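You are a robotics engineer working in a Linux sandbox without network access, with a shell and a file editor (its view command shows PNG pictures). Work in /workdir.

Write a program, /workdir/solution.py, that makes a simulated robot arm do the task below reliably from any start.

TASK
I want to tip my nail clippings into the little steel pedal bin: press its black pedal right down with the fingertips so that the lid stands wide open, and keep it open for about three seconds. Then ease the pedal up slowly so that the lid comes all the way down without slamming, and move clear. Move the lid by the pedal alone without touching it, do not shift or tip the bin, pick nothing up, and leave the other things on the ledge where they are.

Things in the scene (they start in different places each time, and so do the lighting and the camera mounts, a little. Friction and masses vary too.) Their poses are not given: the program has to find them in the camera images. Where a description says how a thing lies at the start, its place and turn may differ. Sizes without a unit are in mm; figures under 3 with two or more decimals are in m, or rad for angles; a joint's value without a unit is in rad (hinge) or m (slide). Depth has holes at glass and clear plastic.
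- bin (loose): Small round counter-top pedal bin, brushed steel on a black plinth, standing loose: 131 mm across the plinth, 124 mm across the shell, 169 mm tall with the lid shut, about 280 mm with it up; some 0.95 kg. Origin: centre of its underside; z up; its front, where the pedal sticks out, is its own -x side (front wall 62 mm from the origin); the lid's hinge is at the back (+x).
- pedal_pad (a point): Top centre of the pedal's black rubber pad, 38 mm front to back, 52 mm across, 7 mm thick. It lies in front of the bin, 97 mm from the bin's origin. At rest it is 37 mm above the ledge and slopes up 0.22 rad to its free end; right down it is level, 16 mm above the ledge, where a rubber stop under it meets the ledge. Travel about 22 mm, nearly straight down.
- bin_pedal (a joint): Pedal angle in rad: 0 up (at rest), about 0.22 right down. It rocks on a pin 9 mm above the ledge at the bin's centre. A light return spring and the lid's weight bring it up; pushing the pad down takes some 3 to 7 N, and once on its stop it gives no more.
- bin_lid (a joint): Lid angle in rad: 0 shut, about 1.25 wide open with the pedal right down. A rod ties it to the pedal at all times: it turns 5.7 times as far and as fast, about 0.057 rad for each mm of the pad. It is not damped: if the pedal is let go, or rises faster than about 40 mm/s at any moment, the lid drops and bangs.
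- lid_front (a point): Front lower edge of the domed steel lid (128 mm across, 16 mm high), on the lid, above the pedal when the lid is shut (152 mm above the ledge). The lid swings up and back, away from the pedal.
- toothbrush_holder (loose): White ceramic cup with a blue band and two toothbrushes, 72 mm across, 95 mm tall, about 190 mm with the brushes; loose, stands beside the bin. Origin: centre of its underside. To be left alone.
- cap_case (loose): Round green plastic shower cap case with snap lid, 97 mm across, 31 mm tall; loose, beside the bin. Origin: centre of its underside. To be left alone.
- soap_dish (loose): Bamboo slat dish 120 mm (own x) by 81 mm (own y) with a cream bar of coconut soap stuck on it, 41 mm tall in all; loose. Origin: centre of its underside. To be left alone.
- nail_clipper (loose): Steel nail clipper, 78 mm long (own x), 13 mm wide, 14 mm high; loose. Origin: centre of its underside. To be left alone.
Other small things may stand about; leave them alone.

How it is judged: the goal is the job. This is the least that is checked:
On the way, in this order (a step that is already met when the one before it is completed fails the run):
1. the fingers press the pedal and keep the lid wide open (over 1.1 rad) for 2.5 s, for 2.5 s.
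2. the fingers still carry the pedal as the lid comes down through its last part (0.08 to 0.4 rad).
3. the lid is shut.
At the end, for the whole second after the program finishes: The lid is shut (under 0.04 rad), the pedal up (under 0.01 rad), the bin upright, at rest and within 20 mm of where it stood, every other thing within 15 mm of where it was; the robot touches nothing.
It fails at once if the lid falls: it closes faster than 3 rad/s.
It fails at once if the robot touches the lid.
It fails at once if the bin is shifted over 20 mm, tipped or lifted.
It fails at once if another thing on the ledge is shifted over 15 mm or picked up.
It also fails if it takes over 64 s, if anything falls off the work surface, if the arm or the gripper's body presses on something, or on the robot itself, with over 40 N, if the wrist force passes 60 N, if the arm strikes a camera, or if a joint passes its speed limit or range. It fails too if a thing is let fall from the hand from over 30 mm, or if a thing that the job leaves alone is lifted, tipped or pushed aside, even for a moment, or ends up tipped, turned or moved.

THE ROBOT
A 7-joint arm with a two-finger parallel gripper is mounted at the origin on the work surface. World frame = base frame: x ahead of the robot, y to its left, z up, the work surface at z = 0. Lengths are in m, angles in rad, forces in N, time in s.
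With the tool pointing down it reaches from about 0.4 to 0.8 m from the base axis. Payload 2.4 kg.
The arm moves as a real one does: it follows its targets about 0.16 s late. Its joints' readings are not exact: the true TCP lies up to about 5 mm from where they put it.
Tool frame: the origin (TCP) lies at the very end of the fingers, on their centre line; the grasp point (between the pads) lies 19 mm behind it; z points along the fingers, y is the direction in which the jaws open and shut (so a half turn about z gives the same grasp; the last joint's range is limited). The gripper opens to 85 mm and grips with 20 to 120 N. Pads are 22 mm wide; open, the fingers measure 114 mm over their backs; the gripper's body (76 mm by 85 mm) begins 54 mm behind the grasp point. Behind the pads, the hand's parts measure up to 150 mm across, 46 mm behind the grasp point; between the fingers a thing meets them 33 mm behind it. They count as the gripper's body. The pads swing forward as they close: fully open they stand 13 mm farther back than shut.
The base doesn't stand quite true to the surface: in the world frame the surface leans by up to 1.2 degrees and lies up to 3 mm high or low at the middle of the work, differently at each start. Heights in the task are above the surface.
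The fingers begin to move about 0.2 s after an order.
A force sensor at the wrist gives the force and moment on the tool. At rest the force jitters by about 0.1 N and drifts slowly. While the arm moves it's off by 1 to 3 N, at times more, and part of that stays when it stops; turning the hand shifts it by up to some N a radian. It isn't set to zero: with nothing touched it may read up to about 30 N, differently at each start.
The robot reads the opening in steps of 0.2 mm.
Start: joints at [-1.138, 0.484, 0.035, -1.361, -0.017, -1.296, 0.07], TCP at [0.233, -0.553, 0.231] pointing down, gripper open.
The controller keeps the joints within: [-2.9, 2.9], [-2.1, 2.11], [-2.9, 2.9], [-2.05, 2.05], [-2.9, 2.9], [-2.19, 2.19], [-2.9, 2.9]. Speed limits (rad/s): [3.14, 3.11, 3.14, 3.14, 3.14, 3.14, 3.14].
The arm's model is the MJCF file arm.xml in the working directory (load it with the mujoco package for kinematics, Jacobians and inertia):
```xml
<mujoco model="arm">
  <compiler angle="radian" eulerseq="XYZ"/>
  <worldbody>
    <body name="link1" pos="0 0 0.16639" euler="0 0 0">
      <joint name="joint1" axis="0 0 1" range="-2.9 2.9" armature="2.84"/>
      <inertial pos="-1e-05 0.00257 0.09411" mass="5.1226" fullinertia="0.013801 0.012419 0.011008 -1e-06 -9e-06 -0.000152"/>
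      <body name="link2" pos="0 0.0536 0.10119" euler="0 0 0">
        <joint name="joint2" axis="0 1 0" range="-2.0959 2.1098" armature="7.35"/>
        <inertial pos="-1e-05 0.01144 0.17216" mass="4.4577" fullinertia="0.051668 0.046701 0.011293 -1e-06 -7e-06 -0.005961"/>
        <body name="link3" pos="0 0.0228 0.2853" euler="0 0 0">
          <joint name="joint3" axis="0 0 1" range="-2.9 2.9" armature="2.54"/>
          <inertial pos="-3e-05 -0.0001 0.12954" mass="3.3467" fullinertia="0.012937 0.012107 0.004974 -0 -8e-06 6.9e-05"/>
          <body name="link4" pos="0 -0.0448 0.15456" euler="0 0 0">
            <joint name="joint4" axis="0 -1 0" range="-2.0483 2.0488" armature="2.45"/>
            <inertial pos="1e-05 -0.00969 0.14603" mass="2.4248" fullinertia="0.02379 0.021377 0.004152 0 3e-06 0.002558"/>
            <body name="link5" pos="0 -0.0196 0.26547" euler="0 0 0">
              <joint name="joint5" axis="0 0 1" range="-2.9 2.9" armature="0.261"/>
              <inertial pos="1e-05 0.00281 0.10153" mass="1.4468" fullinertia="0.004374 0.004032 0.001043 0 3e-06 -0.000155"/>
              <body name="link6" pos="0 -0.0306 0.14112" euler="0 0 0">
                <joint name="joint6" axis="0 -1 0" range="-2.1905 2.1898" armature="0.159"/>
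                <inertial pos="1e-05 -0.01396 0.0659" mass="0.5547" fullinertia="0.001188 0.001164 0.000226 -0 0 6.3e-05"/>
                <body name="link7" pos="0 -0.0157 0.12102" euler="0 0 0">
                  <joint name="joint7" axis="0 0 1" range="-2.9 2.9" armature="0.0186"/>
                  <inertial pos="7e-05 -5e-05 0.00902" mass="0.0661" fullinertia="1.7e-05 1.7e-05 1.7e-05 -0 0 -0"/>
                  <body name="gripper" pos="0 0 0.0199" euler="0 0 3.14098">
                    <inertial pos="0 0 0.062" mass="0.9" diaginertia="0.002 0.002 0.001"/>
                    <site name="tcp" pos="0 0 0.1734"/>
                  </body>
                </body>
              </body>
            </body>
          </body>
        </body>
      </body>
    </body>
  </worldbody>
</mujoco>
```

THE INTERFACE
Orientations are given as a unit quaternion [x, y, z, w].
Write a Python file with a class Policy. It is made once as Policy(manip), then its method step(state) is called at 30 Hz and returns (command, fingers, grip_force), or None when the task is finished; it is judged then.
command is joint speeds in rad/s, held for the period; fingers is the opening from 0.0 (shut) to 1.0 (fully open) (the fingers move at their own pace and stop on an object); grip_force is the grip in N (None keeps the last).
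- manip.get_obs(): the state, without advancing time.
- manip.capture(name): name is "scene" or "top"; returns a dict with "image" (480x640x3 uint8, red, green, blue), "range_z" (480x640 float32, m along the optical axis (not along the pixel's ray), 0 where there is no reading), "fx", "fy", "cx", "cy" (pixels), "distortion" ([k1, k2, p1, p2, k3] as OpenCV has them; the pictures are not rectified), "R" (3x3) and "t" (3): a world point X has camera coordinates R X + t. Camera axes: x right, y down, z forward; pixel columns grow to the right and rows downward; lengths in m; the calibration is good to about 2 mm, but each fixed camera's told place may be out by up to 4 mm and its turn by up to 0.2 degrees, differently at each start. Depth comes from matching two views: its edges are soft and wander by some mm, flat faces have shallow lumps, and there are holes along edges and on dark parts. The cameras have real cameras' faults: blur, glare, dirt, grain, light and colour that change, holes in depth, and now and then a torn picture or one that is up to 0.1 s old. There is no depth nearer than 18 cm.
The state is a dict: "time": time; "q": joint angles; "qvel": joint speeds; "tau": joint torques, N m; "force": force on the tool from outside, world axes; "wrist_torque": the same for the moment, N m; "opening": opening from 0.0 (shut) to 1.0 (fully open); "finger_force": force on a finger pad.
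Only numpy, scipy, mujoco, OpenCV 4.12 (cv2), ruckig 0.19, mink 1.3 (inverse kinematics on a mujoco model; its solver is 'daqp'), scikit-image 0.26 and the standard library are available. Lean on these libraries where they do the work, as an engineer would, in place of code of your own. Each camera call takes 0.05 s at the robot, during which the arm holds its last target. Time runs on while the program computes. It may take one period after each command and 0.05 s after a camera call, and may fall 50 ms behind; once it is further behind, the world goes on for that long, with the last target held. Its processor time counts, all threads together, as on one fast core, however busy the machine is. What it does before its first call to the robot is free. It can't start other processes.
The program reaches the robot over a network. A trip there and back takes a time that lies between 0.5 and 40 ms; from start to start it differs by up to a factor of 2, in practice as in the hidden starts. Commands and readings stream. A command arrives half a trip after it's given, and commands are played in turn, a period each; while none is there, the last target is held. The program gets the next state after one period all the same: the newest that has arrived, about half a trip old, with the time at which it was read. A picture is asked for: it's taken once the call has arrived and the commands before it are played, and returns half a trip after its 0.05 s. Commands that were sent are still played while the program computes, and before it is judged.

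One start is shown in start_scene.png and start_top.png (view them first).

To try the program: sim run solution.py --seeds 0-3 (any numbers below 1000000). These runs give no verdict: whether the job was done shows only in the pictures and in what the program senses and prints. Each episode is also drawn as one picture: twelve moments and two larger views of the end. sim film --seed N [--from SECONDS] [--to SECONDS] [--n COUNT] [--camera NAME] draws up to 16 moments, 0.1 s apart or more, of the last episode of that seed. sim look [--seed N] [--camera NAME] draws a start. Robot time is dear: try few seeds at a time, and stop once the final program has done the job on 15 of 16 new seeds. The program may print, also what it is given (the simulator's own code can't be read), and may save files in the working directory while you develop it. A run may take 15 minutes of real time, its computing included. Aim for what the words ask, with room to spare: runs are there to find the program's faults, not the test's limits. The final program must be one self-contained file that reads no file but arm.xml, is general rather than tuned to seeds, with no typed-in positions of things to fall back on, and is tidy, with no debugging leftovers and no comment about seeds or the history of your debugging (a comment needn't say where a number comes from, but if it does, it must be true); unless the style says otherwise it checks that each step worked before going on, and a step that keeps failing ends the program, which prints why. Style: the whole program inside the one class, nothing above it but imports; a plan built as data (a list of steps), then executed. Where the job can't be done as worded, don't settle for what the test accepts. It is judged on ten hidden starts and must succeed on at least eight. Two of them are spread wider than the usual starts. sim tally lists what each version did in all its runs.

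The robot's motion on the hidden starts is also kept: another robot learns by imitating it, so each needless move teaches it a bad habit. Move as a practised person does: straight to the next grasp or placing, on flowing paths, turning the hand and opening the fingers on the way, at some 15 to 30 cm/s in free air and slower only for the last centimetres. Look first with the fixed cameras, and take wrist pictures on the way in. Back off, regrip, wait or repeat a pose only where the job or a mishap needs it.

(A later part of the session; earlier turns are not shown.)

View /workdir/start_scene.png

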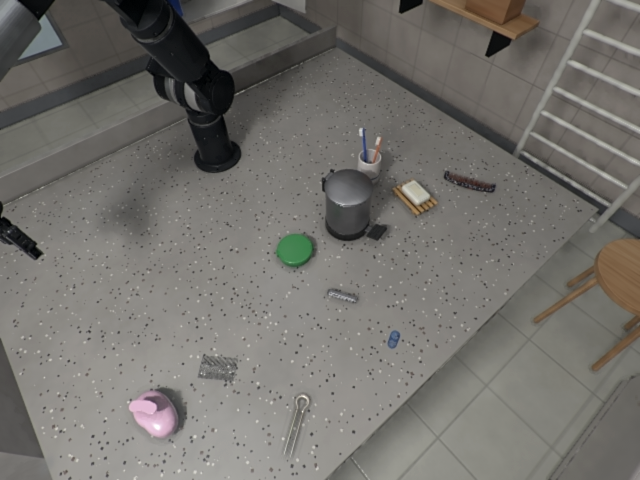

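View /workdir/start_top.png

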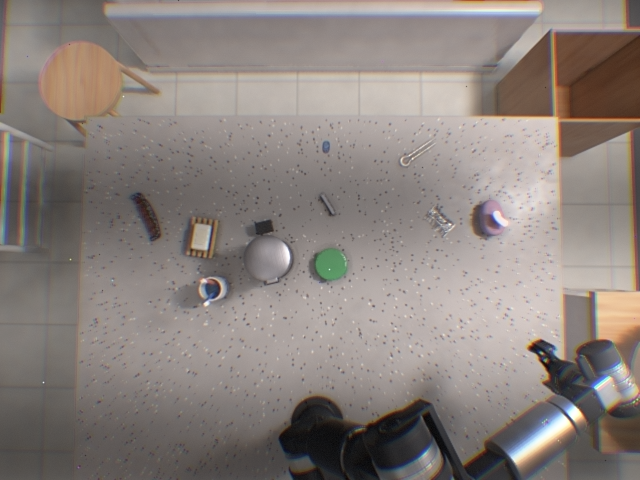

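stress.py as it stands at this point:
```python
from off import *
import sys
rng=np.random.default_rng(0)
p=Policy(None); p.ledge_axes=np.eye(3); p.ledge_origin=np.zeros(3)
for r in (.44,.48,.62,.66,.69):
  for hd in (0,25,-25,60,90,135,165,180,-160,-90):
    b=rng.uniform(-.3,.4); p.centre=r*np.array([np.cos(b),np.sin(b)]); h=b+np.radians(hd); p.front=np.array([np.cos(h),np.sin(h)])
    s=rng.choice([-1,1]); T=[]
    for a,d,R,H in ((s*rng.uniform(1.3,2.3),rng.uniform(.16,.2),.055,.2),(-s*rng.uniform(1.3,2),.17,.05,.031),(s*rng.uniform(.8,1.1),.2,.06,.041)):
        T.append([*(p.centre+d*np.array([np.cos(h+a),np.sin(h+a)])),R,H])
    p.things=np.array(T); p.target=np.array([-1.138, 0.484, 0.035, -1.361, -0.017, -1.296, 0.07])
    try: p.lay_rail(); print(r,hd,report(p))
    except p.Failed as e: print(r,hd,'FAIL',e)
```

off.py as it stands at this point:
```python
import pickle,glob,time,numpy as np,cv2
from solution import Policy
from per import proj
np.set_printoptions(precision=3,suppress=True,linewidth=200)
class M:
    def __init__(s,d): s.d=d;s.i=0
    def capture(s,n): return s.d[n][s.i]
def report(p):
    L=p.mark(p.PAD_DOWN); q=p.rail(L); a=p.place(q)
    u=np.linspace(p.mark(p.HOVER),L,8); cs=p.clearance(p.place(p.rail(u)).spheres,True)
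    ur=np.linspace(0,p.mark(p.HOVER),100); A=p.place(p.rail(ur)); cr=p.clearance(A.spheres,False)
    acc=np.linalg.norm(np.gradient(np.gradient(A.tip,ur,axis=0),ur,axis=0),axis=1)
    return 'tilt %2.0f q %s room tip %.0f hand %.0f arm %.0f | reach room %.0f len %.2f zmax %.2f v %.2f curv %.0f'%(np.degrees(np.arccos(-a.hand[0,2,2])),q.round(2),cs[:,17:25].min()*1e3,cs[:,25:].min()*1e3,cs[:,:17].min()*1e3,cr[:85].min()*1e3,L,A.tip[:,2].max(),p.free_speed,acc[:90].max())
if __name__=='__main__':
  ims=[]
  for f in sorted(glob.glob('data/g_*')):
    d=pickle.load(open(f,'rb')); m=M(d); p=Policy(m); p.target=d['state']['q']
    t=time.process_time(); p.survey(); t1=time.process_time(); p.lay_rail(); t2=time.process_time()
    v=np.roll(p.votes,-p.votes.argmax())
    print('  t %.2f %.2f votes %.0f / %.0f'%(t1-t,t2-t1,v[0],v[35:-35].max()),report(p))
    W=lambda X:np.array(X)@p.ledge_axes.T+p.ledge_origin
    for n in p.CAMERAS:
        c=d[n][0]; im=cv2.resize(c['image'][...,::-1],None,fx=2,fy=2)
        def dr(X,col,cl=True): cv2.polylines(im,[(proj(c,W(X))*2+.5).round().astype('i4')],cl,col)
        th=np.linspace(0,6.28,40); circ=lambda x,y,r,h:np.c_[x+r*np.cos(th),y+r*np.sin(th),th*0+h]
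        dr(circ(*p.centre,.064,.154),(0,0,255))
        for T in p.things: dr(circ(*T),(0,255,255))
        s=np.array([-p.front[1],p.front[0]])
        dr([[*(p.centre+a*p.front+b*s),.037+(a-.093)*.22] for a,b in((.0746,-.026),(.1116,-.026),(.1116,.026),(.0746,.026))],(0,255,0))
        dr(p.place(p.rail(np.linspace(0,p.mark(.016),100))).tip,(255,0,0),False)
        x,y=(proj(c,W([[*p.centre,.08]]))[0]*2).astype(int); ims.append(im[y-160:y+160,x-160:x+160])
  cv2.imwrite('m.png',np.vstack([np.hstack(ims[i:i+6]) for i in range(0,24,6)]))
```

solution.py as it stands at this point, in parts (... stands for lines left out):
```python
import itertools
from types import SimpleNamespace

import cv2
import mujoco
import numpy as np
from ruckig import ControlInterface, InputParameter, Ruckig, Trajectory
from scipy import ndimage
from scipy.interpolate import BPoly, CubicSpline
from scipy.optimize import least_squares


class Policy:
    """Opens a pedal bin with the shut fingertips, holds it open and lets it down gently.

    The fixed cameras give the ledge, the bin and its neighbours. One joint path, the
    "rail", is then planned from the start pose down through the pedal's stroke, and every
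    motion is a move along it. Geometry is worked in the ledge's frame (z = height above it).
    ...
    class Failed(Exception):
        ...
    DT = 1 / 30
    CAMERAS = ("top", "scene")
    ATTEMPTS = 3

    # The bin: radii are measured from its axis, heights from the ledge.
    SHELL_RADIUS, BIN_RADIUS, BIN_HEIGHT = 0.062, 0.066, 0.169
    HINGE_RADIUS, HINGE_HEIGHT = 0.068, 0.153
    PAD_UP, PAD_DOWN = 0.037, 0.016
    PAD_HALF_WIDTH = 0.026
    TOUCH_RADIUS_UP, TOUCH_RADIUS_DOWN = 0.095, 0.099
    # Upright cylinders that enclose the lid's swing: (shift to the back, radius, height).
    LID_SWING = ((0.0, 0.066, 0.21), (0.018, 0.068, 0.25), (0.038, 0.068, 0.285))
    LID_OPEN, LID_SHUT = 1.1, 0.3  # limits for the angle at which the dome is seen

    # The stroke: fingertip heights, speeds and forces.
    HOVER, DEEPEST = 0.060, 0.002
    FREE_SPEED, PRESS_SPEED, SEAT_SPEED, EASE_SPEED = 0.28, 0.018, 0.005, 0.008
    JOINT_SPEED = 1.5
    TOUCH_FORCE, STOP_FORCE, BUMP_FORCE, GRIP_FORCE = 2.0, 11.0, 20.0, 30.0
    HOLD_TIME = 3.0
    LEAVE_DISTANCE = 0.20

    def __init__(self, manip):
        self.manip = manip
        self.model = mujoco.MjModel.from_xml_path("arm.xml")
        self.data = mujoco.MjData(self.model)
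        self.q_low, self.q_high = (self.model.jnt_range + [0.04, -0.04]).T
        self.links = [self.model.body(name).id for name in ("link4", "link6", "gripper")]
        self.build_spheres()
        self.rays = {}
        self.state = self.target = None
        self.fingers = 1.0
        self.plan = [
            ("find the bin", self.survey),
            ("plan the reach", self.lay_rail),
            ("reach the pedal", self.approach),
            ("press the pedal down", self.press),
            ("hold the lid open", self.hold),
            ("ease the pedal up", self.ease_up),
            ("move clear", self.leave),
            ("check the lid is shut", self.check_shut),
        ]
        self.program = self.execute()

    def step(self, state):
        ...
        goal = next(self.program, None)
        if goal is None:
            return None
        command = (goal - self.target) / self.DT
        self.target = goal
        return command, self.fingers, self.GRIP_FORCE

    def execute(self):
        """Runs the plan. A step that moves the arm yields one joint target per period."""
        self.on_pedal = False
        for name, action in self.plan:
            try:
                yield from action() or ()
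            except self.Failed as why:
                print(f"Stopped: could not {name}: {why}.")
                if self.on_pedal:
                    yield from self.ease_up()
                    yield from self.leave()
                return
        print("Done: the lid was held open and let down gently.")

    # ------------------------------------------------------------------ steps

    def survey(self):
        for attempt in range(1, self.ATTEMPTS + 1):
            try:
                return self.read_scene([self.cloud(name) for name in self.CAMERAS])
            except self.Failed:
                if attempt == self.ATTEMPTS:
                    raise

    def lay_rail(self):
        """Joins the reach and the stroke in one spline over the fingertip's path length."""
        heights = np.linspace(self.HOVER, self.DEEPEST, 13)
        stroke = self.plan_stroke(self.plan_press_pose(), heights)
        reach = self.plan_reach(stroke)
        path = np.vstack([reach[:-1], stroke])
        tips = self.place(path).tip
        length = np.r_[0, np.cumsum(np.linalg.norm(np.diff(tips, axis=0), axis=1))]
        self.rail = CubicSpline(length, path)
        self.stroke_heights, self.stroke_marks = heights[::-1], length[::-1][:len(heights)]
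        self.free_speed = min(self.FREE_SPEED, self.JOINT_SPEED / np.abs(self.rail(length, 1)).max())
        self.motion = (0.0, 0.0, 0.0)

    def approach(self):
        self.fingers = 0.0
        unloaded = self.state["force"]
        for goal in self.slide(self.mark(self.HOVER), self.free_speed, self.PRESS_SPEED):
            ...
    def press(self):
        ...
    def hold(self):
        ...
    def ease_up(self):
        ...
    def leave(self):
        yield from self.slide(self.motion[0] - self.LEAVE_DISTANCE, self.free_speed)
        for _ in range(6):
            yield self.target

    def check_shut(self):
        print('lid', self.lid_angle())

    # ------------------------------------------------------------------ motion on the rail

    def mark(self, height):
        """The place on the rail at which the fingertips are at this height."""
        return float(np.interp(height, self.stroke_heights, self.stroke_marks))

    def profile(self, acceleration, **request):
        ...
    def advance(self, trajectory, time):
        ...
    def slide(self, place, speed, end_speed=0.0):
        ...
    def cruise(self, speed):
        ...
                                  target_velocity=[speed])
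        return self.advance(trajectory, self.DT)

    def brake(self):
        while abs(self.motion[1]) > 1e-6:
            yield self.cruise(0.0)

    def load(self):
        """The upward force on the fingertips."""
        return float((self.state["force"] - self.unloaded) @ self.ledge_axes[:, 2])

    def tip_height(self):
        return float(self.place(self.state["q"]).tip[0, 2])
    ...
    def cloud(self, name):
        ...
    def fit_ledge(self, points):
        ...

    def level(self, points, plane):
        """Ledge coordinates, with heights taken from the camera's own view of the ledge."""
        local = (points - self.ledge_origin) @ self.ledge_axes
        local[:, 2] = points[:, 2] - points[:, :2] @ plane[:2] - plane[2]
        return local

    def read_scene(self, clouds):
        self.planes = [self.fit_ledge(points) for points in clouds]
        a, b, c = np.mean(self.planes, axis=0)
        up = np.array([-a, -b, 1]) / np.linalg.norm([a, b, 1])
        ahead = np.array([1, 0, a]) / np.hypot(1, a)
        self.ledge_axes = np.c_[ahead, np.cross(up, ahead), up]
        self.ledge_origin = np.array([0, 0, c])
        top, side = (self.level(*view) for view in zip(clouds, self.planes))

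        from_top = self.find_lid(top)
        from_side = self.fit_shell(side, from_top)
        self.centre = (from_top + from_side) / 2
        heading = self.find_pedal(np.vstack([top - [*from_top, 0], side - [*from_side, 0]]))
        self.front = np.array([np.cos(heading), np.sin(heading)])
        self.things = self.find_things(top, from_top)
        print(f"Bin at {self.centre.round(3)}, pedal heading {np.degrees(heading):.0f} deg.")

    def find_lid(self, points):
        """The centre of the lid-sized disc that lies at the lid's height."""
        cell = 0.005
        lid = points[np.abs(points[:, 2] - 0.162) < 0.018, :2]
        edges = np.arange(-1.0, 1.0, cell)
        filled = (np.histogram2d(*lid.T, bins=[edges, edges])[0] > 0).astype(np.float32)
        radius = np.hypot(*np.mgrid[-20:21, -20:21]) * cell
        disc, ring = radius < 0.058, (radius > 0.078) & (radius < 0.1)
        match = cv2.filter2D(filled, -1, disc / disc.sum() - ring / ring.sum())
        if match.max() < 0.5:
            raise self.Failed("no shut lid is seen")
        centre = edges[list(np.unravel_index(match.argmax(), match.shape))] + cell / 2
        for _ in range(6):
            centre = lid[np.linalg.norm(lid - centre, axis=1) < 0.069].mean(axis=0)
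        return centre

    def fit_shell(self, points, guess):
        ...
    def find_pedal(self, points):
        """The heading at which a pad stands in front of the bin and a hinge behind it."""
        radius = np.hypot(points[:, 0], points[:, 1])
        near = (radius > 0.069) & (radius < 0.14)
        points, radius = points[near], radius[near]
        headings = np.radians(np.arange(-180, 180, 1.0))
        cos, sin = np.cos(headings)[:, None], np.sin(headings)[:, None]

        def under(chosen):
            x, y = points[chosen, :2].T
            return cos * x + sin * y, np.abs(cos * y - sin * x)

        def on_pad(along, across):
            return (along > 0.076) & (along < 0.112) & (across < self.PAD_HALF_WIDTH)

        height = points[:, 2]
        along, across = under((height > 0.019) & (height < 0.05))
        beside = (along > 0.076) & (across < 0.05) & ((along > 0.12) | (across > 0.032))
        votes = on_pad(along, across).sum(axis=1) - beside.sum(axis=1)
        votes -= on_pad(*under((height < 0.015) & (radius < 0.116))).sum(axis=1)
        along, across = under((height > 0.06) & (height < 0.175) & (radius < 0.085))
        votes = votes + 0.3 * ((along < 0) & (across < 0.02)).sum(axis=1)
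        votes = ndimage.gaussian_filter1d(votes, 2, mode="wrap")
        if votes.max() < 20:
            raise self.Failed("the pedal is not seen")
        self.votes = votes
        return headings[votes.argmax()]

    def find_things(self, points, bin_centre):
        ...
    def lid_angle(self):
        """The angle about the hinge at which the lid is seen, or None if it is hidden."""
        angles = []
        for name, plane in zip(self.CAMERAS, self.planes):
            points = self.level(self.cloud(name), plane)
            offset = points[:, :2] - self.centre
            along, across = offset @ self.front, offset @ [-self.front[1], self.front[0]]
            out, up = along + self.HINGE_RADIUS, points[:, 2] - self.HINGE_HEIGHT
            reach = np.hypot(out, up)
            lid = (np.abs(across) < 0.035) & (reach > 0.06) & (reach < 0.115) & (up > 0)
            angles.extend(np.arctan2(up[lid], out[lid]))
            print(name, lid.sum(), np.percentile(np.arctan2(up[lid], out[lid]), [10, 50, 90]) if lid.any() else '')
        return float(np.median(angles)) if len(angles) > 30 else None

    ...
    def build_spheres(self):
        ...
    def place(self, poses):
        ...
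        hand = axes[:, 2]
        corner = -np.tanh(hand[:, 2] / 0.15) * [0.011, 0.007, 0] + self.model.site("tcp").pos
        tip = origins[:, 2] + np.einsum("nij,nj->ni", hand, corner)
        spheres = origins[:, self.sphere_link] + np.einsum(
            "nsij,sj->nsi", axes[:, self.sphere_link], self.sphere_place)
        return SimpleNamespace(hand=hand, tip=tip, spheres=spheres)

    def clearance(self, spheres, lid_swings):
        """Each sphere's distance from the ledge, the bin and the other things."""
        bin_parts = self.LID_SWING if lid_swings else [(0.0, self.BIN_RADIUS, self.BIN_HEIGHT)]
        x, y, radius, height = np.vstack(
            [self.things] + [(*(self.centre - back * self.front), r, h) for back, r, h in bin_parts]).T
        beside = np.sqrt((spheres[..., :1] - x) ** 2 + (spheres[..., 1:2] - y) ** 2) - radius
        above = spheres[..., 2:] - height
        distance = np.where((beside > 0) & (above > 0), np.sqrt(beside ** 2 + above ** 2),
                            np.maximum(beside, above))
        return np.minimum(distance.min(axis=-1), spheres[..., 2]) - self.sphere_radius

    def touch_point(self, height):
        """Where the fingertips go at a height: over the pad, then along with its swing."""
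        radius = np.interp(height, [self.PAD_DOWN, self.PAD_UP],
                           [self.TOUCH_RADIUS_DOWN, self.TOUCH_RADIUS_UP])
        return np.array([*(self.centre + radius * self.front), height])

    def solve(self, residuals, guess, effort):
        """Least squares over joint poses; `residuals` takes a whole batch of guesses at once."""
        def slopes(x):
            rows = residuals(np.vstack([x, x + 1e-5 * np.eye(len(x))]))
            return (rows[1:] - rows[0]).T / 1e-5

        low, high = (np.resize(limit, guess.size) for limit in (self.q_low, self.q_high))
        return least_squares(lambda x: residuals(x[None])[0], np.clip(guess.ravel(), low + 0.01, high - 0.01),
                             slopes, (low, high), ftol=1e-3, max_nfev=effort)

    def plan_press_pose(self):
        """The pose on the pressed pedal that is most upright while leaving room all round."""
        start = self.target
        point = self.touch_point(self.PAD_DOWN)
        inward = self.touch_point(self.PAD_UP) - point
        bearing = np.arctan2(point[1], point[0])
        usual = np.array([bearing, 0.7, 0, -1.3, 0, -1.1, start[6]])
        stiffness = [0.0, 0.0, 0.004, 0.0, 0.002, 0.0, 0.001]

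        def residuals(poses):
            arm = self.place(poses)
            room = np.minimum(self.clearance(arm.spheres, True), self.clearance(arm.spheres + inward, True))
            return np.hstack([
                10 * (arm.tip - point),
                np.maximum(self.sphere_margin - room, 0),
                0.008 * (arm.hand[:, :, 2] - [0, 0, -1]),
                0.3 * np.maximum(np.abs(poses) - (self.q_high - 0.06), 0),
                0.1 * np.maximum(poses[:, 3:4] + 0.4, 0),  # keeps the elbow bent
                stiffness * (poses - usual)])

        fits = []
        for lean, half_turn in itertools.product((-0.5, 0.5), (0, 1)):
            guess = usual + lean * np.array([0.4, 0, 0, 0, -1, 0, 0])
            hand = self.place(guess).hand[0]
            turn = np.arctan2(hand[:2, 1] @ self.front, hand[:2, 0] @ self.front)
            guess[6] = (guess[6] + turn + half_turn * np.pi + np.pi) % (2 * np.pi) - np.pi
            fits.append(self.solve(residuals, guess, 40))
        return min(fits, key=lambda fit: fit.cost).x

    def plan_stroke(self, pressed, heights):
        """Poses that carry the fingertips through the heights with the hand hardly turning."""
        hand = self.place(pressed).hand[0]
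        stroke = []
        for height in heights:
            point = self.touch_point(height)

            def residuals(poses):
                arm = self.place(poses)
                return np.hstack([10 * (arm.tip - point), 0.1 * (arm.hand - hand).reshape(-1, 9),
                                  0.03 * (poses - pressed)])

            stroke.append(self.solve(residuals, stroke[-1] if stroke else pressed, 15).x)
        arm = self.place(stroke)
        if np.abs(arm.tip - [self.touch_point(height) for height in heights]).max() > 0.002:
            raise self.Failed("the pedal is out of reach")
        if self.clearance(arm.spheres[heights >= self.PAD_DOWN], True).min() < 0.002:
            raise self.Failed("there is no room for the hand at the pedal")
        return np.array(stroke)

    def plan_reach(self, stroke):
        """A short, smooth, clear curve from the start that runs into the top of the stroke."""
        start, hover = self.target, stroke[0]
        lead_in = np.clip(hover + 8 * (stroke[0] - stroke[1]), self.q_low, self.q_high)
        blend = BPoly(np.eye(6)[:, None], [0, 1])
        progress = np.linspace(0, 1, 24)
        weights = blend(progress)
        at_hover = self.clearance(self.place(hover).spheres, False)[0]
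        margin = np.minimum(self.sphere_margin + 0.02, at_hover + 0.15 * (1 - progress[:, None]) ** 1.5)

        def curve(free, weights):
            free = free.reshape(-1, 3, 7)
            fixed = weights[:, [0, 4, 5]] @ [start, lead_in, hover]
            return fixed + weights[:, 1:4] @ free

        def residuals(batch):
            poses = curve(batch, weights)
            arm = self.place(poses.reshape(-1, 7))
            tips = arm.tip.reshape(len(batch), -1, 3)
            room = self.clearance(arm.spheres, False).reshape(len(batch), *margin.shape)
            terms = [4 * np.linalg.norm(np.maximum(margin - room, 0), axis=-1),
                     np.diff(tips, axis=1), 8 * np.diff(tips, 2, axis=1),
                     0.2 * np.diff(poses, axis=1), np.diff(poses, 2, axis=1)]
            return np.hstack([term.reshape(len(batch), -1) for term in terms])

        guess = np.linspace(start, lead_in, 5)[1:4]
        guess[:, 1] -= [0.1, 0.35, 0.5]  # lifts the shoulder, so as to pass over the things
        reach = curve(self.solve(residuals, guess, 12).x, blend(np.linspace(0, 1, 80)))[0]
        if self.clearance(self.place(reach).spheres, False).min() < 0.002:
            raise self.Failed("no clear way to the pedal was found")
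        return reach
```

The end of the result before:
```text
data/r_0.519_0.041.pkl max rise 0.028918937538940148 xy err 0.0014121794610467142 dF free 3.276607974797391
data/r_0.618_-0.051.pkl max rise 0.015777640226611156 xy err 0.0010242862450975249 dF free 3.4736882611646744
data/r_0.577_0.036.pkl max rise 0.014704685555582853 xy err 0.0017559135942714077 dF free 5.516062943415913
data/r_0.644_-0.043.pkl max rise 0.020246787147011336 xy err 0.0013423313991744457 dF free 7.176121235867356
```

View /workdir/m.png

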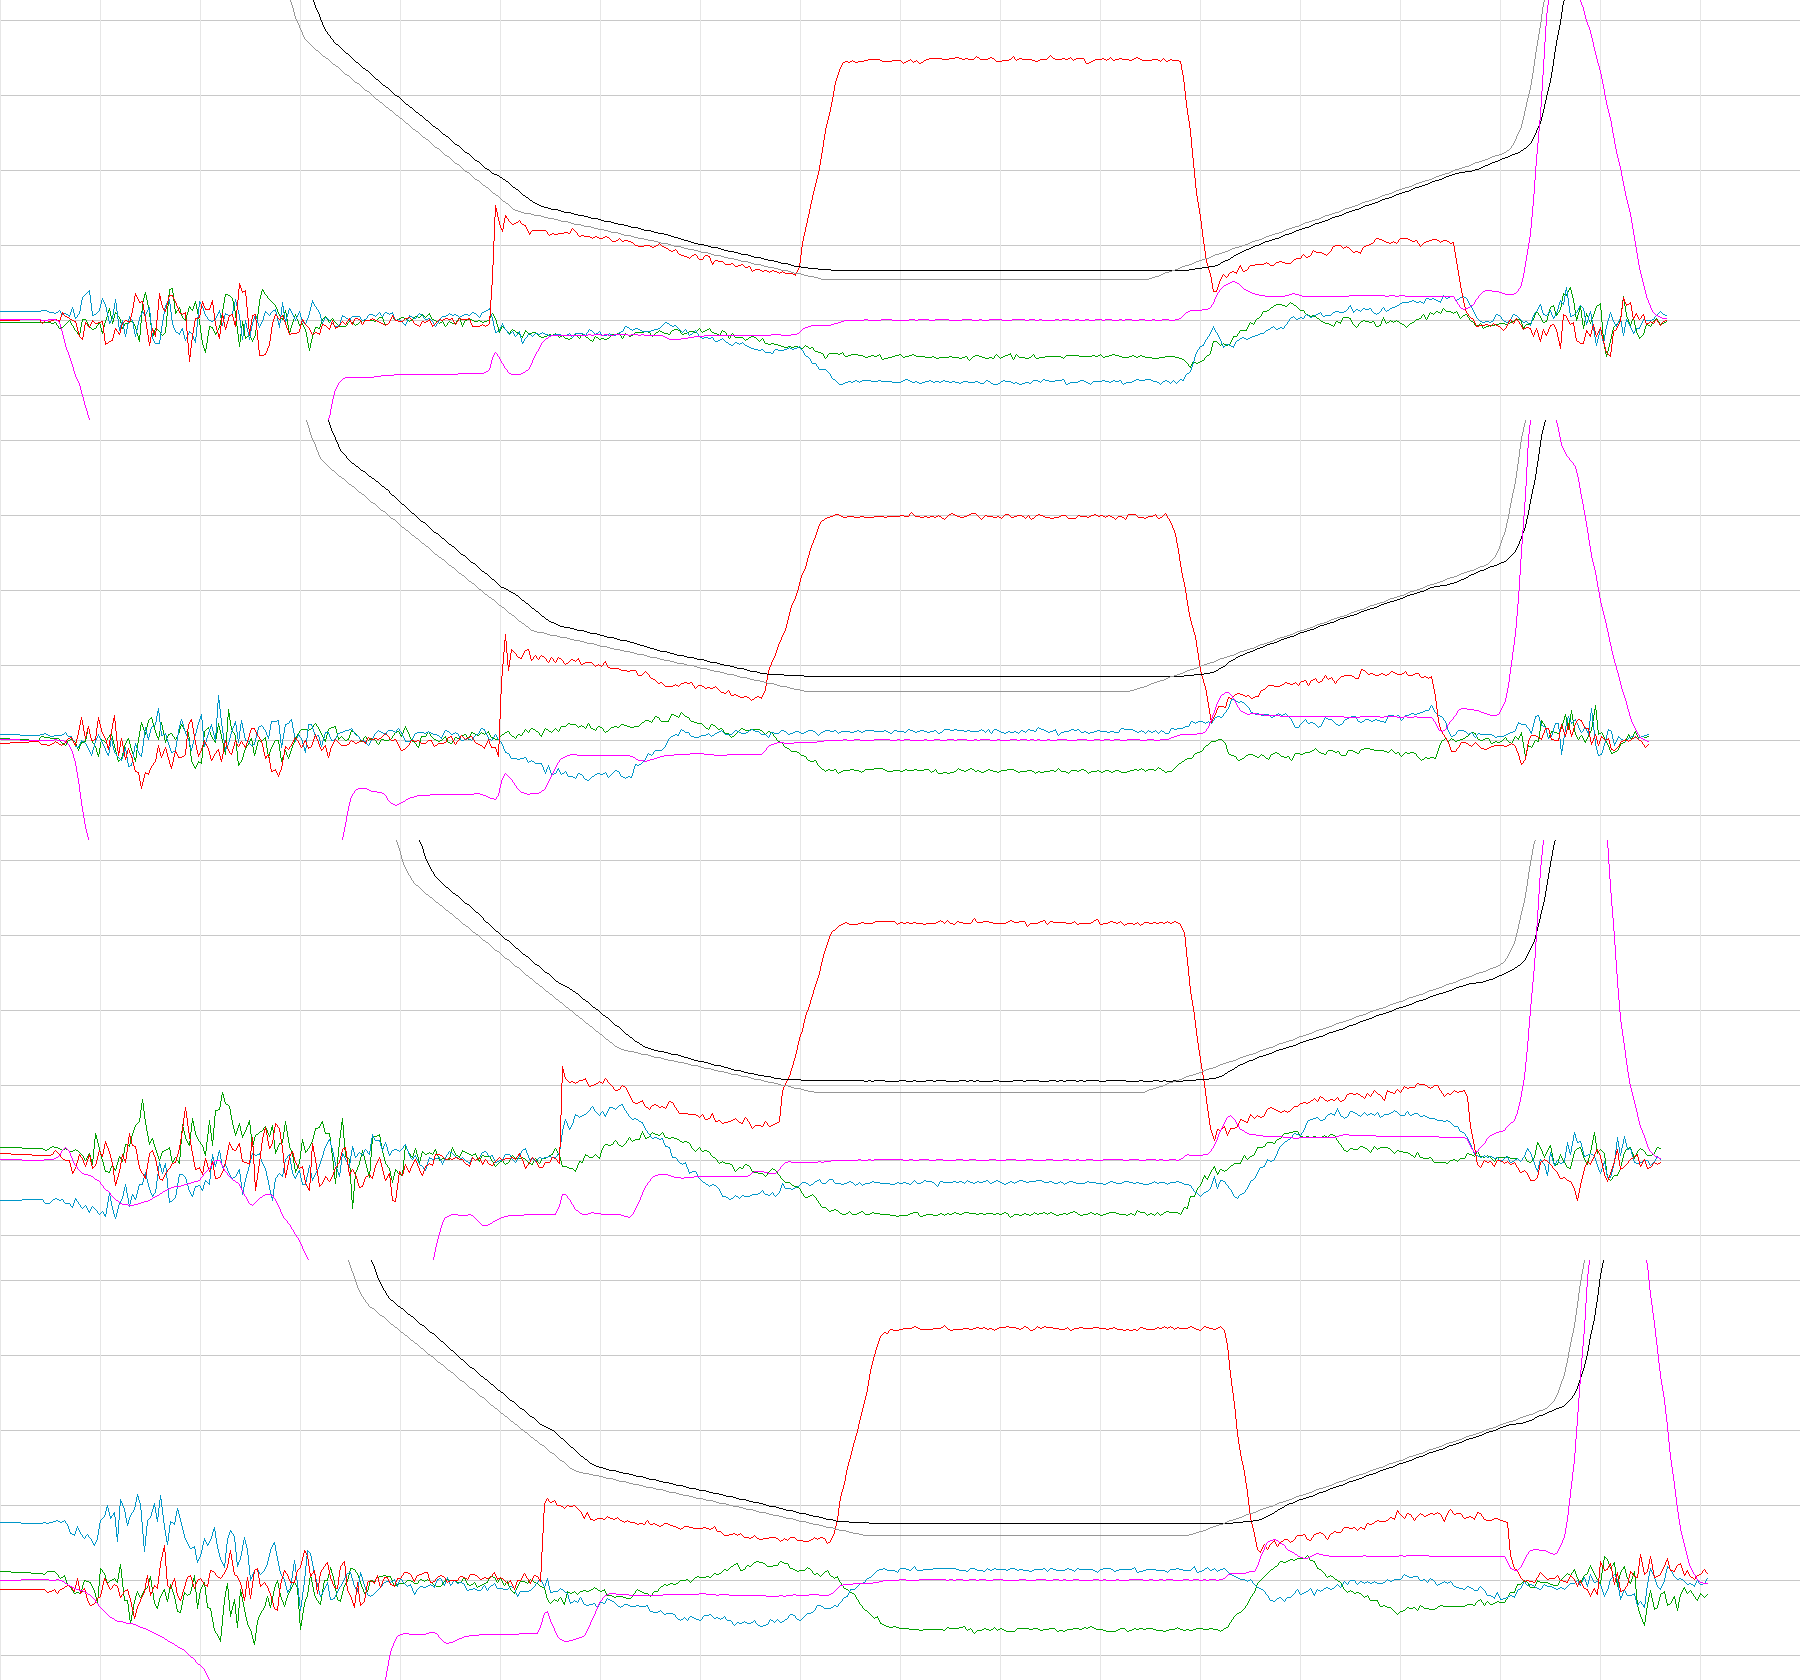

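```bash
cd /workdir; cat > ed.py <<'E'
s=open('solution.py').read()
def rep(a,b):
    global s
    assert s.count(a)==1,a
    s=s.replace(a,b)
def between(a,b,new):
    global s
    i=s.index(a); j=s.index(b,i); s=s[:i]+new+s[j:]
rep('''    PAD_UP, PAD_DOWN = 0.037, 0.016
''','''    PAD_UP, PAD_DOWN = 0.037, 0.016
    TRAVEL = PAD_UP - PAD_DOWN
''')
rep('''    LID_OPEN, LID_SHUT = 1.1, 0.3  # limits for the angle at which the dome is seen
''','''    LID_OPEN, LID_SHUT = 1.1, 0.26  # as seen: the dome makes a shut lid read about 0.16
''')
between('    # The stroke: fingertip','    def __init__','''    # The motion: fingertip heights, speeds and forces.
    HOVER, DEEPEST = 0.058, -0.008
    HEIGHT_DOUBT = 0.016  # how far the pad may be felt from where it was seen
    FREE_SPEED, PRESS_SPEED, SEAT_SPEED, EASE_SPEED = 0.28, 0.018, 0.006, 0.008
    JOINT_SPEED = 1.5
    TOUCH_FORCE, STOP_FORCE, BUMP_FORCE, GRIP_FORCE = 2.0, 8.0, 22.0, 30.0
    HOLD_TIME = 2.6  # seating and unloading add over half a second on the stop
    CLEAR_DISTANCE = 0.10

''')
rep('''        self.fingers = 1.0
''','''        self.fingers = 1.0
        self.motion = (0.0, 0.0, 0.0)  # place, speed and acceleration along the rail
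        self.on_pedal = False
''')
between('    def execute','    # ------------------------------------------------------------------ steps','''    def execute(self):
        """Runs the plan; after a mishap, backs out gently and begins it again.

        A step that moves the arm yields one joint target per period.
        """
        for attempt in range(1, self.ATTEMPTS + 1):
            try:
                for name, action in self.plan:
                    yield from action() or ()
            except self.Failed as why:
                print(f"Attempt {attempt}: could not {name}: {why}.")
                yield from self.back_out()
            else:
                print("Done: the lid was held open and let down gently.")
                return
        print(f"Giving up after {self.ATTEMPTS} attempts.")

    def back_out(self):
        yield from self.brake()
        if self.on_pedal:
            yield from self.slide(self.mark(self.HOVER), self.EASE_SPEED, -self.EASE_SPEED)
            self.on_pedal = False
        if self.motion[0] > 1e-6:
            yield from self.slide(0.0, self.free_speed)
        yield from self.wait(0.3)

''')
between('    def survey','    def lay_rail','''    def survey(self):
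        """Finds the ledge, the bin's axis, the way its pedal faces and the things about it."""
        clouds = [self.cloud(name) for name in self.CAMERAS]
        self.planes = [self.fit_ledge(points) for points in clouds]
        a, b, c = np.mean(self.planes, axis=0)
        up = np.array([-a, -b, 1]) / np.linalg.norm([a, b, 1])
        ahead = np.array([1, 0, a]) / np.hypot(1, a)
        self.ledge_axes = np.c_[ahead, np.cross(up, ahead), up]
        self.ledge_origin = np.array([0, 0, c])
        top, side = (self.level(*view) for view in zip(clouds, self.planes))

        from_top = self.find_lid(top)
        from_side = self.fit_shell(side, from_top)
        self.centre = (from_top + from_side) / 2
        heading = self.find_pedal(np.vstack([top - [*from_top, 0], side - [*from_side, 0]]))
        self.front = np.array([np.cos(heading), np.sin(heading)])
        self.things = self.find_things(top, from_top)
        print(f"Bin at {self.centre.round(3)}, pedal heading {np.degrees(heading):.0f} deg.")

''')
between('    def read_scene','    def find_lid','')
rep("self.DEEPEST, 13)","self.DEEPEST, 14)")
between('        tips = self.place(path).tip','    # ------------------------------------------------------------------ motion on','''        arm = self.place(path)
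        length = np.r_[0, np.cumsum(np.linalg.norm(np.diff(arm.tip, axis=0), axis=1))]
        self.rail = CubicSpline(length, path)
        self.stroke_heights, self.stroke_marks = heights[::-1], length[::-1][:len(heights)]
        self.free_speed = min(self.FREE_SPEED, self.JOINT_SPEED / np.abs(self.rail(length, 1)).max())
        room = self.gaps(arm.spheres, self.bin_cylinders(lid_swings=False)).min(axis=1)
        self.clear_mark = length[room > self.CLEAR_DISTANCE].max(initial=0.0)

    def approach(self):
        self.fingers = 0.0
        unloaded = self.state["force"]
        for goal in self.slide(self.mark(self.HOVER), self.free_speed, self.PRESS_SPEED):
            yield goal
            if np.linalg.norm(self.state["force"] - unloaded) > self.BUMP_FORCE:
                raise self.Failed("the hand met something on the way")
        if self.state["opening"] > 0.1:
            raise self.Failed("the fingers did not shut")

    def touch(self):
        """Zeroes the force reading on the way down, and goes on until the pad is felt."""
        self.on_pedal = True
        free = []
        for _ in range(12):
            yield self.cruise(self.PRESS_SPEED)
            free.append(self.state["force"])
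        self.unloaded = np.median(free[5:], axis=0)
        felt = []
        while len(felt) < 4:
            yield self.cruise(self.PRESS_SPEED)
            felt = felt + [self.tip_height()] if self.load() > self.TOUCH_FORCE else []
            if not felt and self.tip_height() < self.PAD_UP - self.HEIGHT_DOUBT:
                raise self.Failed("nothing was felt where the pad should be")
        self.pad_height = felt[0]

    def press(self):
        """Goes down until the pedal's stop is felt, slowing for the last millimetres."""
        slow_mark = self.mark(self.pad_height - self.TRAVEL + 0.002)
        while True:
            depth = self.pad_height - self.tip_height()
            if depth > 0.7 * self.TRAVEL and self.load() > self.STOP_FORCE:
                break
            if self.load() > self.BUMP_FORCE:
                raise self.Failed(f"the fingers were stopped after {1000 * depth:.0f} mm")
            if depth > 1.4 * self.TRAVEL or self.motion[0] > self.mark(self.DEEPEST) - 0.001:
                raise self.Failed("the pedal's stop was not felt")
            yield self.cruise(self.PRESS_SPEED if self.motion[0] < slow_mark else self.SEAT_SPEED)
        yield from self.brake()
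        print(f"Pedal on its stop after {1000 * depth:.0f} mm.")

    def hold(self):
        until = self.state["time"] + self.HOLD_TIME
        yield from self.wait(0.4)
        angle = self.lid_angle()
        if angle is not None and angle < self.LID_OPEN:
            raise self.Failed(f"the lid is seen at only {angle:.2f} rad")
        while self.state["time"] < until:
            yield self.target
            if self.load() < self.TOUCH_FORCE:
                raise self.Failed("the fingers lost the pedal")

    def ease_up(self):
        """Rises steadily until the fingertips are above the height at which they met the pad."""
        lifted = self.mark(self.pad_height + 0.005)
        yield from self.slide(lifted, self.EASE_SPEED, -self.EASE_SPEED)
        while self.load() > self.TOUCH_FORCE and self.motion[0] > self.mark(self.HOVER):
            yield self.cruise(-self.EASE_SPEED)
        self.on_pedal = False

    def leave(self):
        yield from self.slide(self.clear_mark, self.free_speed)
        yield from self.wait(0.2)

    def check_shut(self):
        angle = self.lid_angle()
        if angle is None:
            raise self.Failed("the lid is not seen")
        if angle > self.LID_SHUT:
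            raise self.Failed(f"the lid is seen at {angle:.2f} rad")

''')
rep('''            ("press the pedal down"''','''            ("touch the pad", self.touch),
            ("press the pedal down"''')
rep('''    def load(self):''','''    def wait(self, seconds):
        yield from [self.target] * round(seconds / self.DT)

    def load(self):''')
rep("        self.votes = votes\n","")
between('        angles = []','        return float(np.median','''        spheres = self.place(self.state["q"]).spheres[0]
        angles = []
        for name, plane in zip(self.CAMERAS, self.planes):
            points = self.level(self.cloud(name), plane)
            offset = points[:, :2] - self.centre
            along, across = offset @ self.front, offset @ [-self.front[1], self.front[0]]
            out, up = along + self.HINGE_RADIUS, points[:, 2] - self.HINGE_HEIGHT
            reach = np.hypot(out, up)
            lid = (np.abs(across) < 0.035) & (reach > 0.06) & (reach < 0.115) & (up > 0)
            off_arm = (cdist(points[lid], spheres) - self.sphere_radius).min(axis=1) > 0.015
            angles.extend(np.arctan2(up[lid], out[lid])[off_arm])
''')
rep("len(angles) > 30","len(angles) > 60")
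rep("from scipy.optimize import least_squares\n","from scipy.optimize import least_squares\nfrom scipy.spatial.distance import cdist\n")
between('    def clearance','    def touch_point','''    def bin_cylinders(self, lid_swings):
        parts = self.LID_SWING if lid_swings else [(0.0, self.BIN_RADIUS, self.BIN_HEIGHT)]
        return np.array([(*(self.centre - back * self.front), radius, height)
                         for back, radius, height in parts])

    def gaps(self, spheres, cylinders):
        """Each sphere's distance from the nearest of some upright cylinders."""
        x, y, radius, height = cylinders.T
        beside = np.sqrt((spheres[..., :1] - x) ** 2 + (spheres[..., 1:2] - y) ** 2) - radius
        above = spheres[..., 2:] - height
        distance = np.where((beside > 0) & (above > 0), np.sqrt(beside ** 2 + above ** 2),
                            np.maximum(beside, above))
        return distance.min(axis=-1) - self.sphere_radius

    def clearance(self, spheres, lid_swings):
        """Each sphere's distance from the ledge, the bin and the other things."""
        cylinders = np.vstack([self.things, self.bin_cylinders(lid_swings)])
        return np.minimum(self.gaps(spheres, cylinders), spheres[..., 2] - self.sphere_radius)

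''')
rep('''        low, high = (np.resize(limit, guess.size) for limit in (self.q_low, self.q_high))
        return least_squares(lambda x: residuals(x[None])[0], np.clip(guess.ravel(), low + 0.01, high - 0.01),
                             slopes, (low, high), ftol=1e-3, max_nfev=effort)''','''        low, high = (np.resize(limit, guess.size) for limit in (self.q_low, self.q_high))
        guess = np.clip(guess.ravel(), low + 0.01, high - 0.01)
        return least_squares(lambda x: residuals(x[None])[0], guess, slopes, (low, high),
                             ftol=1e-3, max_nfev=effort)''')
rep('''            room = np.minimum(self.clearance(arm.spheres, True), self.clearance(arm.spheres + inward, True))
''','''            room = np.minimum(self.clearance(arm.spheres, lid_swings=True),
                              self.clearance(arm.spheres + rise, lid_swings=True))
''')
rep("        inward = self","        rise = self")
rep("PAD_DOWN], True)","PAD_DOWN], lid_swings=True)")
s=s.replace("spheres, False)","spheres, lid_swings=False)")
rep("product((-0.5, 0.5), (0, 1))","product((-0.8, 0.0, 0.8), (0, 1))")
rep('''        start = self.target
        point''','''        point''')
rep("-1.1, start[6]])","-1.1, self.target[6]])")
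open('solution.py','w').write(s)
E
python ed.py; sed -i "/v=np.roll/d; s/votes %.0f \/ %.0f'%(t1-t,t2-t1,v\[0\],v\[35:-35\].max())/'%(t1-t,t2-t1)/" off.py
OMP_NUM_THREADS=1 python off.py | grep tilt;  OMP_NUM_THREADS=1 python stress.py | cut -c1-170| awk '$1==0.44||$1>0.65||/FAIL/'
cat > t3.py <<'E'
from off import *
import scipy.ndimage as nd, solution
g=nd.gaussian_filter1d
def spy(*a,**k):
    global V; V=g(*a,**k); return V
nd.gaussian_filter1d=spy
for f in sorted(glob.glob('data/g_*')):
    d=pickle.load(open(f,'rb')); m=M(d); p=Policy(m); p.target=d['state']['q']; o=p.find_pedal; out=[]
    def fp(P):
        h=o(P); out.append(V.max()); fr=np.array([np.cos(h),np.sin(h)]); r=np.hypot(*P[:,:2].T)
        k=~((P[:,:2]@fr>r*np.cos(.8))&(P[:,2]<.06))
        try: o(P[k])
        except p.Failed: pass
        out.extend([V.max(),(V.argmax()-np.degrees(h))%360-180]); return h
    p.find_pedal=fp; p.survey(); print('   ',np.round(out))
E
python t3.py | grep -v Bin
```

```text
  t 0.15 0.18  tilt 24 q [-0.43  1.02  0.31 -0.99  0.11 -1.36  0.67] room tip 11 hand 20 arm 44 | reach room 55 len 0.69 zmax 0.24 v 0.28 curv 3
  t 0.15 0.17  tilt 30 q [-0.16  0.65 -0.21 -1.84  0.75 -1.    1.35] room tip 12 hand 19 arm 48 | reach room 83 len 0.65 zmax 0.24 v 0.28 curv 3
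  t 0.13 0.21  tilt 22 q [ 0.4   0.91  0.   -1.3  -0.32 -1.21 -0.71] room tip 11 hand 20 arm 42 | reach room 26 len 0.94 zmax 0.23 v 0.28 curv 12
  t 0.13 0.19  tilt 23 q [ 0.36  0.77 -0.08 -1.59 -0.43 -0.9  -1.39] room tip 11 hand 20 arm 43 | reach room 35 len 0.80 zmax 0.23 v 0.28 curv 7
  t 0.13 0.16  tilt 22 q [ 0.08  0.87  0.06 -1.28  0.3  -1.24  0.81] room tip 11 hand 20 arm 43 | reach room 78 len 0.84 zmax 0.24 v 0.28 curv 1
  t 0.13 0.19  tilt 39 q [ 0.68  0.74 -0.22 -1.9  -0.65 -0.88  0.76] room tip 18 hand 18 arm 69 | reach room 44 len 0.72 zmax 0.22 v 0.28 curv 4
  t 0.12 0.18  tilt 34 q [-0.13  0.71 -0.21 -1.74  0.95 -0.98  1.71] room tip 13 hand 18 arm 52 | reach room 81 len 0.70 zmax 0.23 v 0.28 curv 2
  t 0.13 0.20  tilt 38 q [ 1.03  0.86 -0.62 -1.94 -0.21 -0.72 -1.85] room tip 12 hand 18 arm 55 | reach room 37 len 0.73 zmax 0.24 v 0.28 curv 8
  t 0.13 0.18  tilt 22 q [-0.13  1.12  0.27 -0.8  -0.09 -1.62  0.27] room tip 11 hand 20 arm 35 | reach room 50 len 0.79 zmax 0.22 v 0.28 curv 4
  t 0.12 0.17  tilt 25 q [ 0.06  0.63 -0.15 -1.82  0.74 -0.82 -1.6 ] room tip 12 hand 20 arm 45 | reach room 101 len 0.75 zmax 0.23 v 0.28 curv 2
  t 0.14 0.20  tilt 24 q [ 0.33  0.74 -0.09 -1.66 -0.38 -0.95 -1.28] room tip 11 hand 20 arm 43 | reach room 35 len 0.76 zmax 0.23 v 0.28 curv 10
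  t 0.13 0.19  tilt 41 q [-0.3   0.68 -0.23 -1.94  1.1  -1.    2.23] room tip 18 hand 18 arm 71 | reach room 65 len 0.65 zmax 0.23 v 0.28 curv 3
0.44 0 tilt 22 q [ 0.19  0.84  0.   -1.4   0.03 -1.3   0.04] room tip 11 hand 20 arm 43 | reach room 48 len 0.79 zmax 0.23 v 0.28 curv 5
0.44 25 tilt 22 q [ 0.33  0.82 -0.03 -1.44 -0.05 -1.26 -0.23] room tip 11 hand 20 arm 43 | reach room 25 len 0.87 zmax 0.24 v 0.28 curv 7
0.44 -25 tilt 22 q [-0.35  0.83 -0.05 -1.42  0.16 -1.27  0.27] room tip 11 hand 20 arm 43 | reach room 36 len 0.54 zmax 0.23 v 0.28 curv 5
0.44 60 tilt 23 q [ 0.48  0.75 -0.07 -1.61 -0.15 -1.14 -0.6 ] room tip 11 hand 20 arm 43 | reach room 26 len 0.89 zmax 0.23 v 0.28 curv 11
0.44 90 tilt 25 q [ 0.79  0.73 -0.23 -1.74 -0.11 -1.05 -0.99] room tip 12 hand 20 arm 44 | reach room 25 len 0.90 zmax 0.24 v 0.28 curv 11
0.44 135 tilt 33 q [ 1.13  0.76 -0.48 -1.93 -0.12 -0.91 -1.51] room tip 12 hand 18 arm 49 | reach room 36 len 0.82 zmax 0.23 v 0.28 curv 9
0.44 165 tilt 50 q [ 1.51  1.11 -0.78 -1.95  0.07 -0.89  0.46] room tip 18 hand 19 arm 73 | reach room 38 len 0.75 zmax 0.23 v 0.28 curv 6
0.44 180 tilt 56 q [ 1.46  1.51 -1.07 -1.95  0.52 -0.88 -0.08] room tip 19 hand 18 arm 75 | reach room 38 len 0.66 zmax 0.23 v 0.28 curv 9
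0.44 -160 tilt 44 q [-0.27  0.77 -0.43 -1.95  0.97 -1.27  1.9 ] room tip 18 hand 19 arm 72 | reach room 60 len 0.60 zmax 0.23 v 0.28 curv 4
0.44 -90 tilt 23 q [ 0.03  0.66 -0.18 -1.76  0.5  -1.04  0.83] room tip 11 hand 20 arm 43 | reach room 87 len 0.68 zmax 0.23 v 0.28 curv 2
0.66 0 tilt 52 q [-0.47  1.39  0.63 -0.4   0.23 -1.73 -0.48] room tip 18 hand 19 arm 58 | reach room 43 len 0.80 zmax 0.23 v 0.28 curv 5
0.66 25 tilt 29 q [ 0.56  1.21  0.28 -0.71 -0.67 -1.58 -0.19] room tip 12 hand 18 arm 47 | reach room 27 len 1.16 zmax 0.25 v 0.28 curv 10
0.66 -25 tilt 34 q [-0.31  1.14  0.66 -0.84 -0.03 -1.41 -2.59] room tip 12 hand 17 arm 50 | reach room 59 len 0.90 zmax 0.23 v 0.28 curv 2
0.66 60 tilt 25 q [ 0.06  1.    0.12 -1.11 -0.55 -1.23 -0.56] room tip 12 hand 20 arm 44 | reach room 23 len 0.87 zmax 0.23 v 0.28 curv 14
0.66 90 tilt 22 q [ 0.68  0.89  0.01 -1.33 -0.45 -1.06 -0.98] room tip 11 hand 20 arm 43 | reach room 23 len 1.08 zmax 0.26 v 0.28 curv 7
0.66 135 tilt 23 q [ 0.27  0.76 -0.21 -1.69 -0.4  -0.71  1.49] room tip 11 hand 20 arm 43 | reach room 38 len 0.69 zmax 0.23 v 0.28 curv 7
0.66 165 tilt 34 q [ 1.07  0.86 -0.41 -1.7  -0.44 -0.74 -1.9 ] room tip 13 hand 18 arm 51 | reach room 52 len 0.91 zmax 0.23 v 0.28 curv 2
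0.66 180 tilt 31 q [ 0.14  0.7  -0.35 -1.77  1.12 -0.79  1.87] room tip 12 hand 18 arm 49 | reach room 72 len 0.76 zmax 0.23 v 0.28 curv 2
0.66 -160 tilt 23 q [ 0.33  0.57 -0.14 -1.95  0.31 -0.23 -0.58] room tip 11 hand 20 arm 44 | reach room 91 len 0.80 zmax 0.23 v 0.28 curv 2
0.66 -90 tilt 22 q [-0.32  0.91  0.06 -1.2   0.36 -1.16  1.15] room tip 11 hand 20 arm 43 | reach room 82 len 0.69 zmax 0.23 v 0.28 curv 2
0.69 0 tilt 36 q [-0.17  1.44  1.56 -0.55 -0.87 -1.76 -0.29] room tip 18 hand 6 arm 7 | reach room 25 len 1.13 zmax 0.26 v 0.28 curv 8
0.69 25 tilt 29 q [ 0.25  1.36  0.23 -0.4  -0.66 -1.69 -0.3 ] room tip 12 hand 18 arm 47 | reach room 27 len 1.00 zmax 0.23 v 0.28 curv 12
0.69 -25 tilt 38 q [-0.47  1.21  0.7  -0.73  0.   -1.43 -2.6 ] room tip 12 hand 17 arm 54 | reach room 54 len 0.84 zmax 0.23 v 0.28 curv 3
0.69 60 tilt 29 q [ 0.6   1.01  0.02 -1.14 -0.6  -1.09 -0.56] room tip 12 hand 18 arm 47 | reach room 28 len 1.11 zmax 0.24 v 0.28 curv 9
0.69 90 tilt 22 q [ 0.59  0.94  0.02 -1.23 -0.46 -1.09 -1.01] room tip 11 hand 20 arm 43 | reach room 25 len 1.05 zmax 0.23 v 0.28 curv 7
0.69 135 tilt 22 q [ 0.27  0.79 -0.29 -1.65 -0.28 -0.6   1.35] room tip 11 hand 20 arm 43 | reach room 39 len 0.69 zmax 0.23 v 0.28 curv 6
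0.69 165 tilt 30 q [ 0.85  0.83 -0.38 -1.69 -0.41 -0.64  1.13] room tip 12 hand 18 arm 48 | reach room 57 len 0.87 zmax 0.23 v 0.28 curv 2
0.69 180 tilt 32 q [ 0.82  0.78 -0.37 -1.83 -0.63 -0.47  1.09] room tip 12 hand 18 arm 49 | reach room 66 len 0.85 zmax 0.23 v 0.28 curv 1
0.69 -160 tilt 23 q [-0.12  0.57  0.07 -1.92  0.02 -0.26 -0.36] room tip 11 hand 20 arm 44 | reach room 70 len 0.69 zmax 0.23 v 0.28 curv 2
0.69 -90 tilt 22 q [-0.09  0.93  0.1  -1.15  0.34 -1.13  1.18] room tip 11 hand 20 arm 43 | reach room 84 len 0.83 zmax 0.23 v 0.28 curv 1
    [241.   5. -17.]
    [197.   7.   3.]
    [221.  18.   6.]
    [207.  56.   5.]
    [148.   6.  -6.]
    [182.  49.  -1.]
    [192.  28.  -7.]
    [173.  50.   1.]
    [234.   3. -11.]
    [254.  12.   0.]
    [201.  45.   3.]
    [201.  44.  -2.]
```

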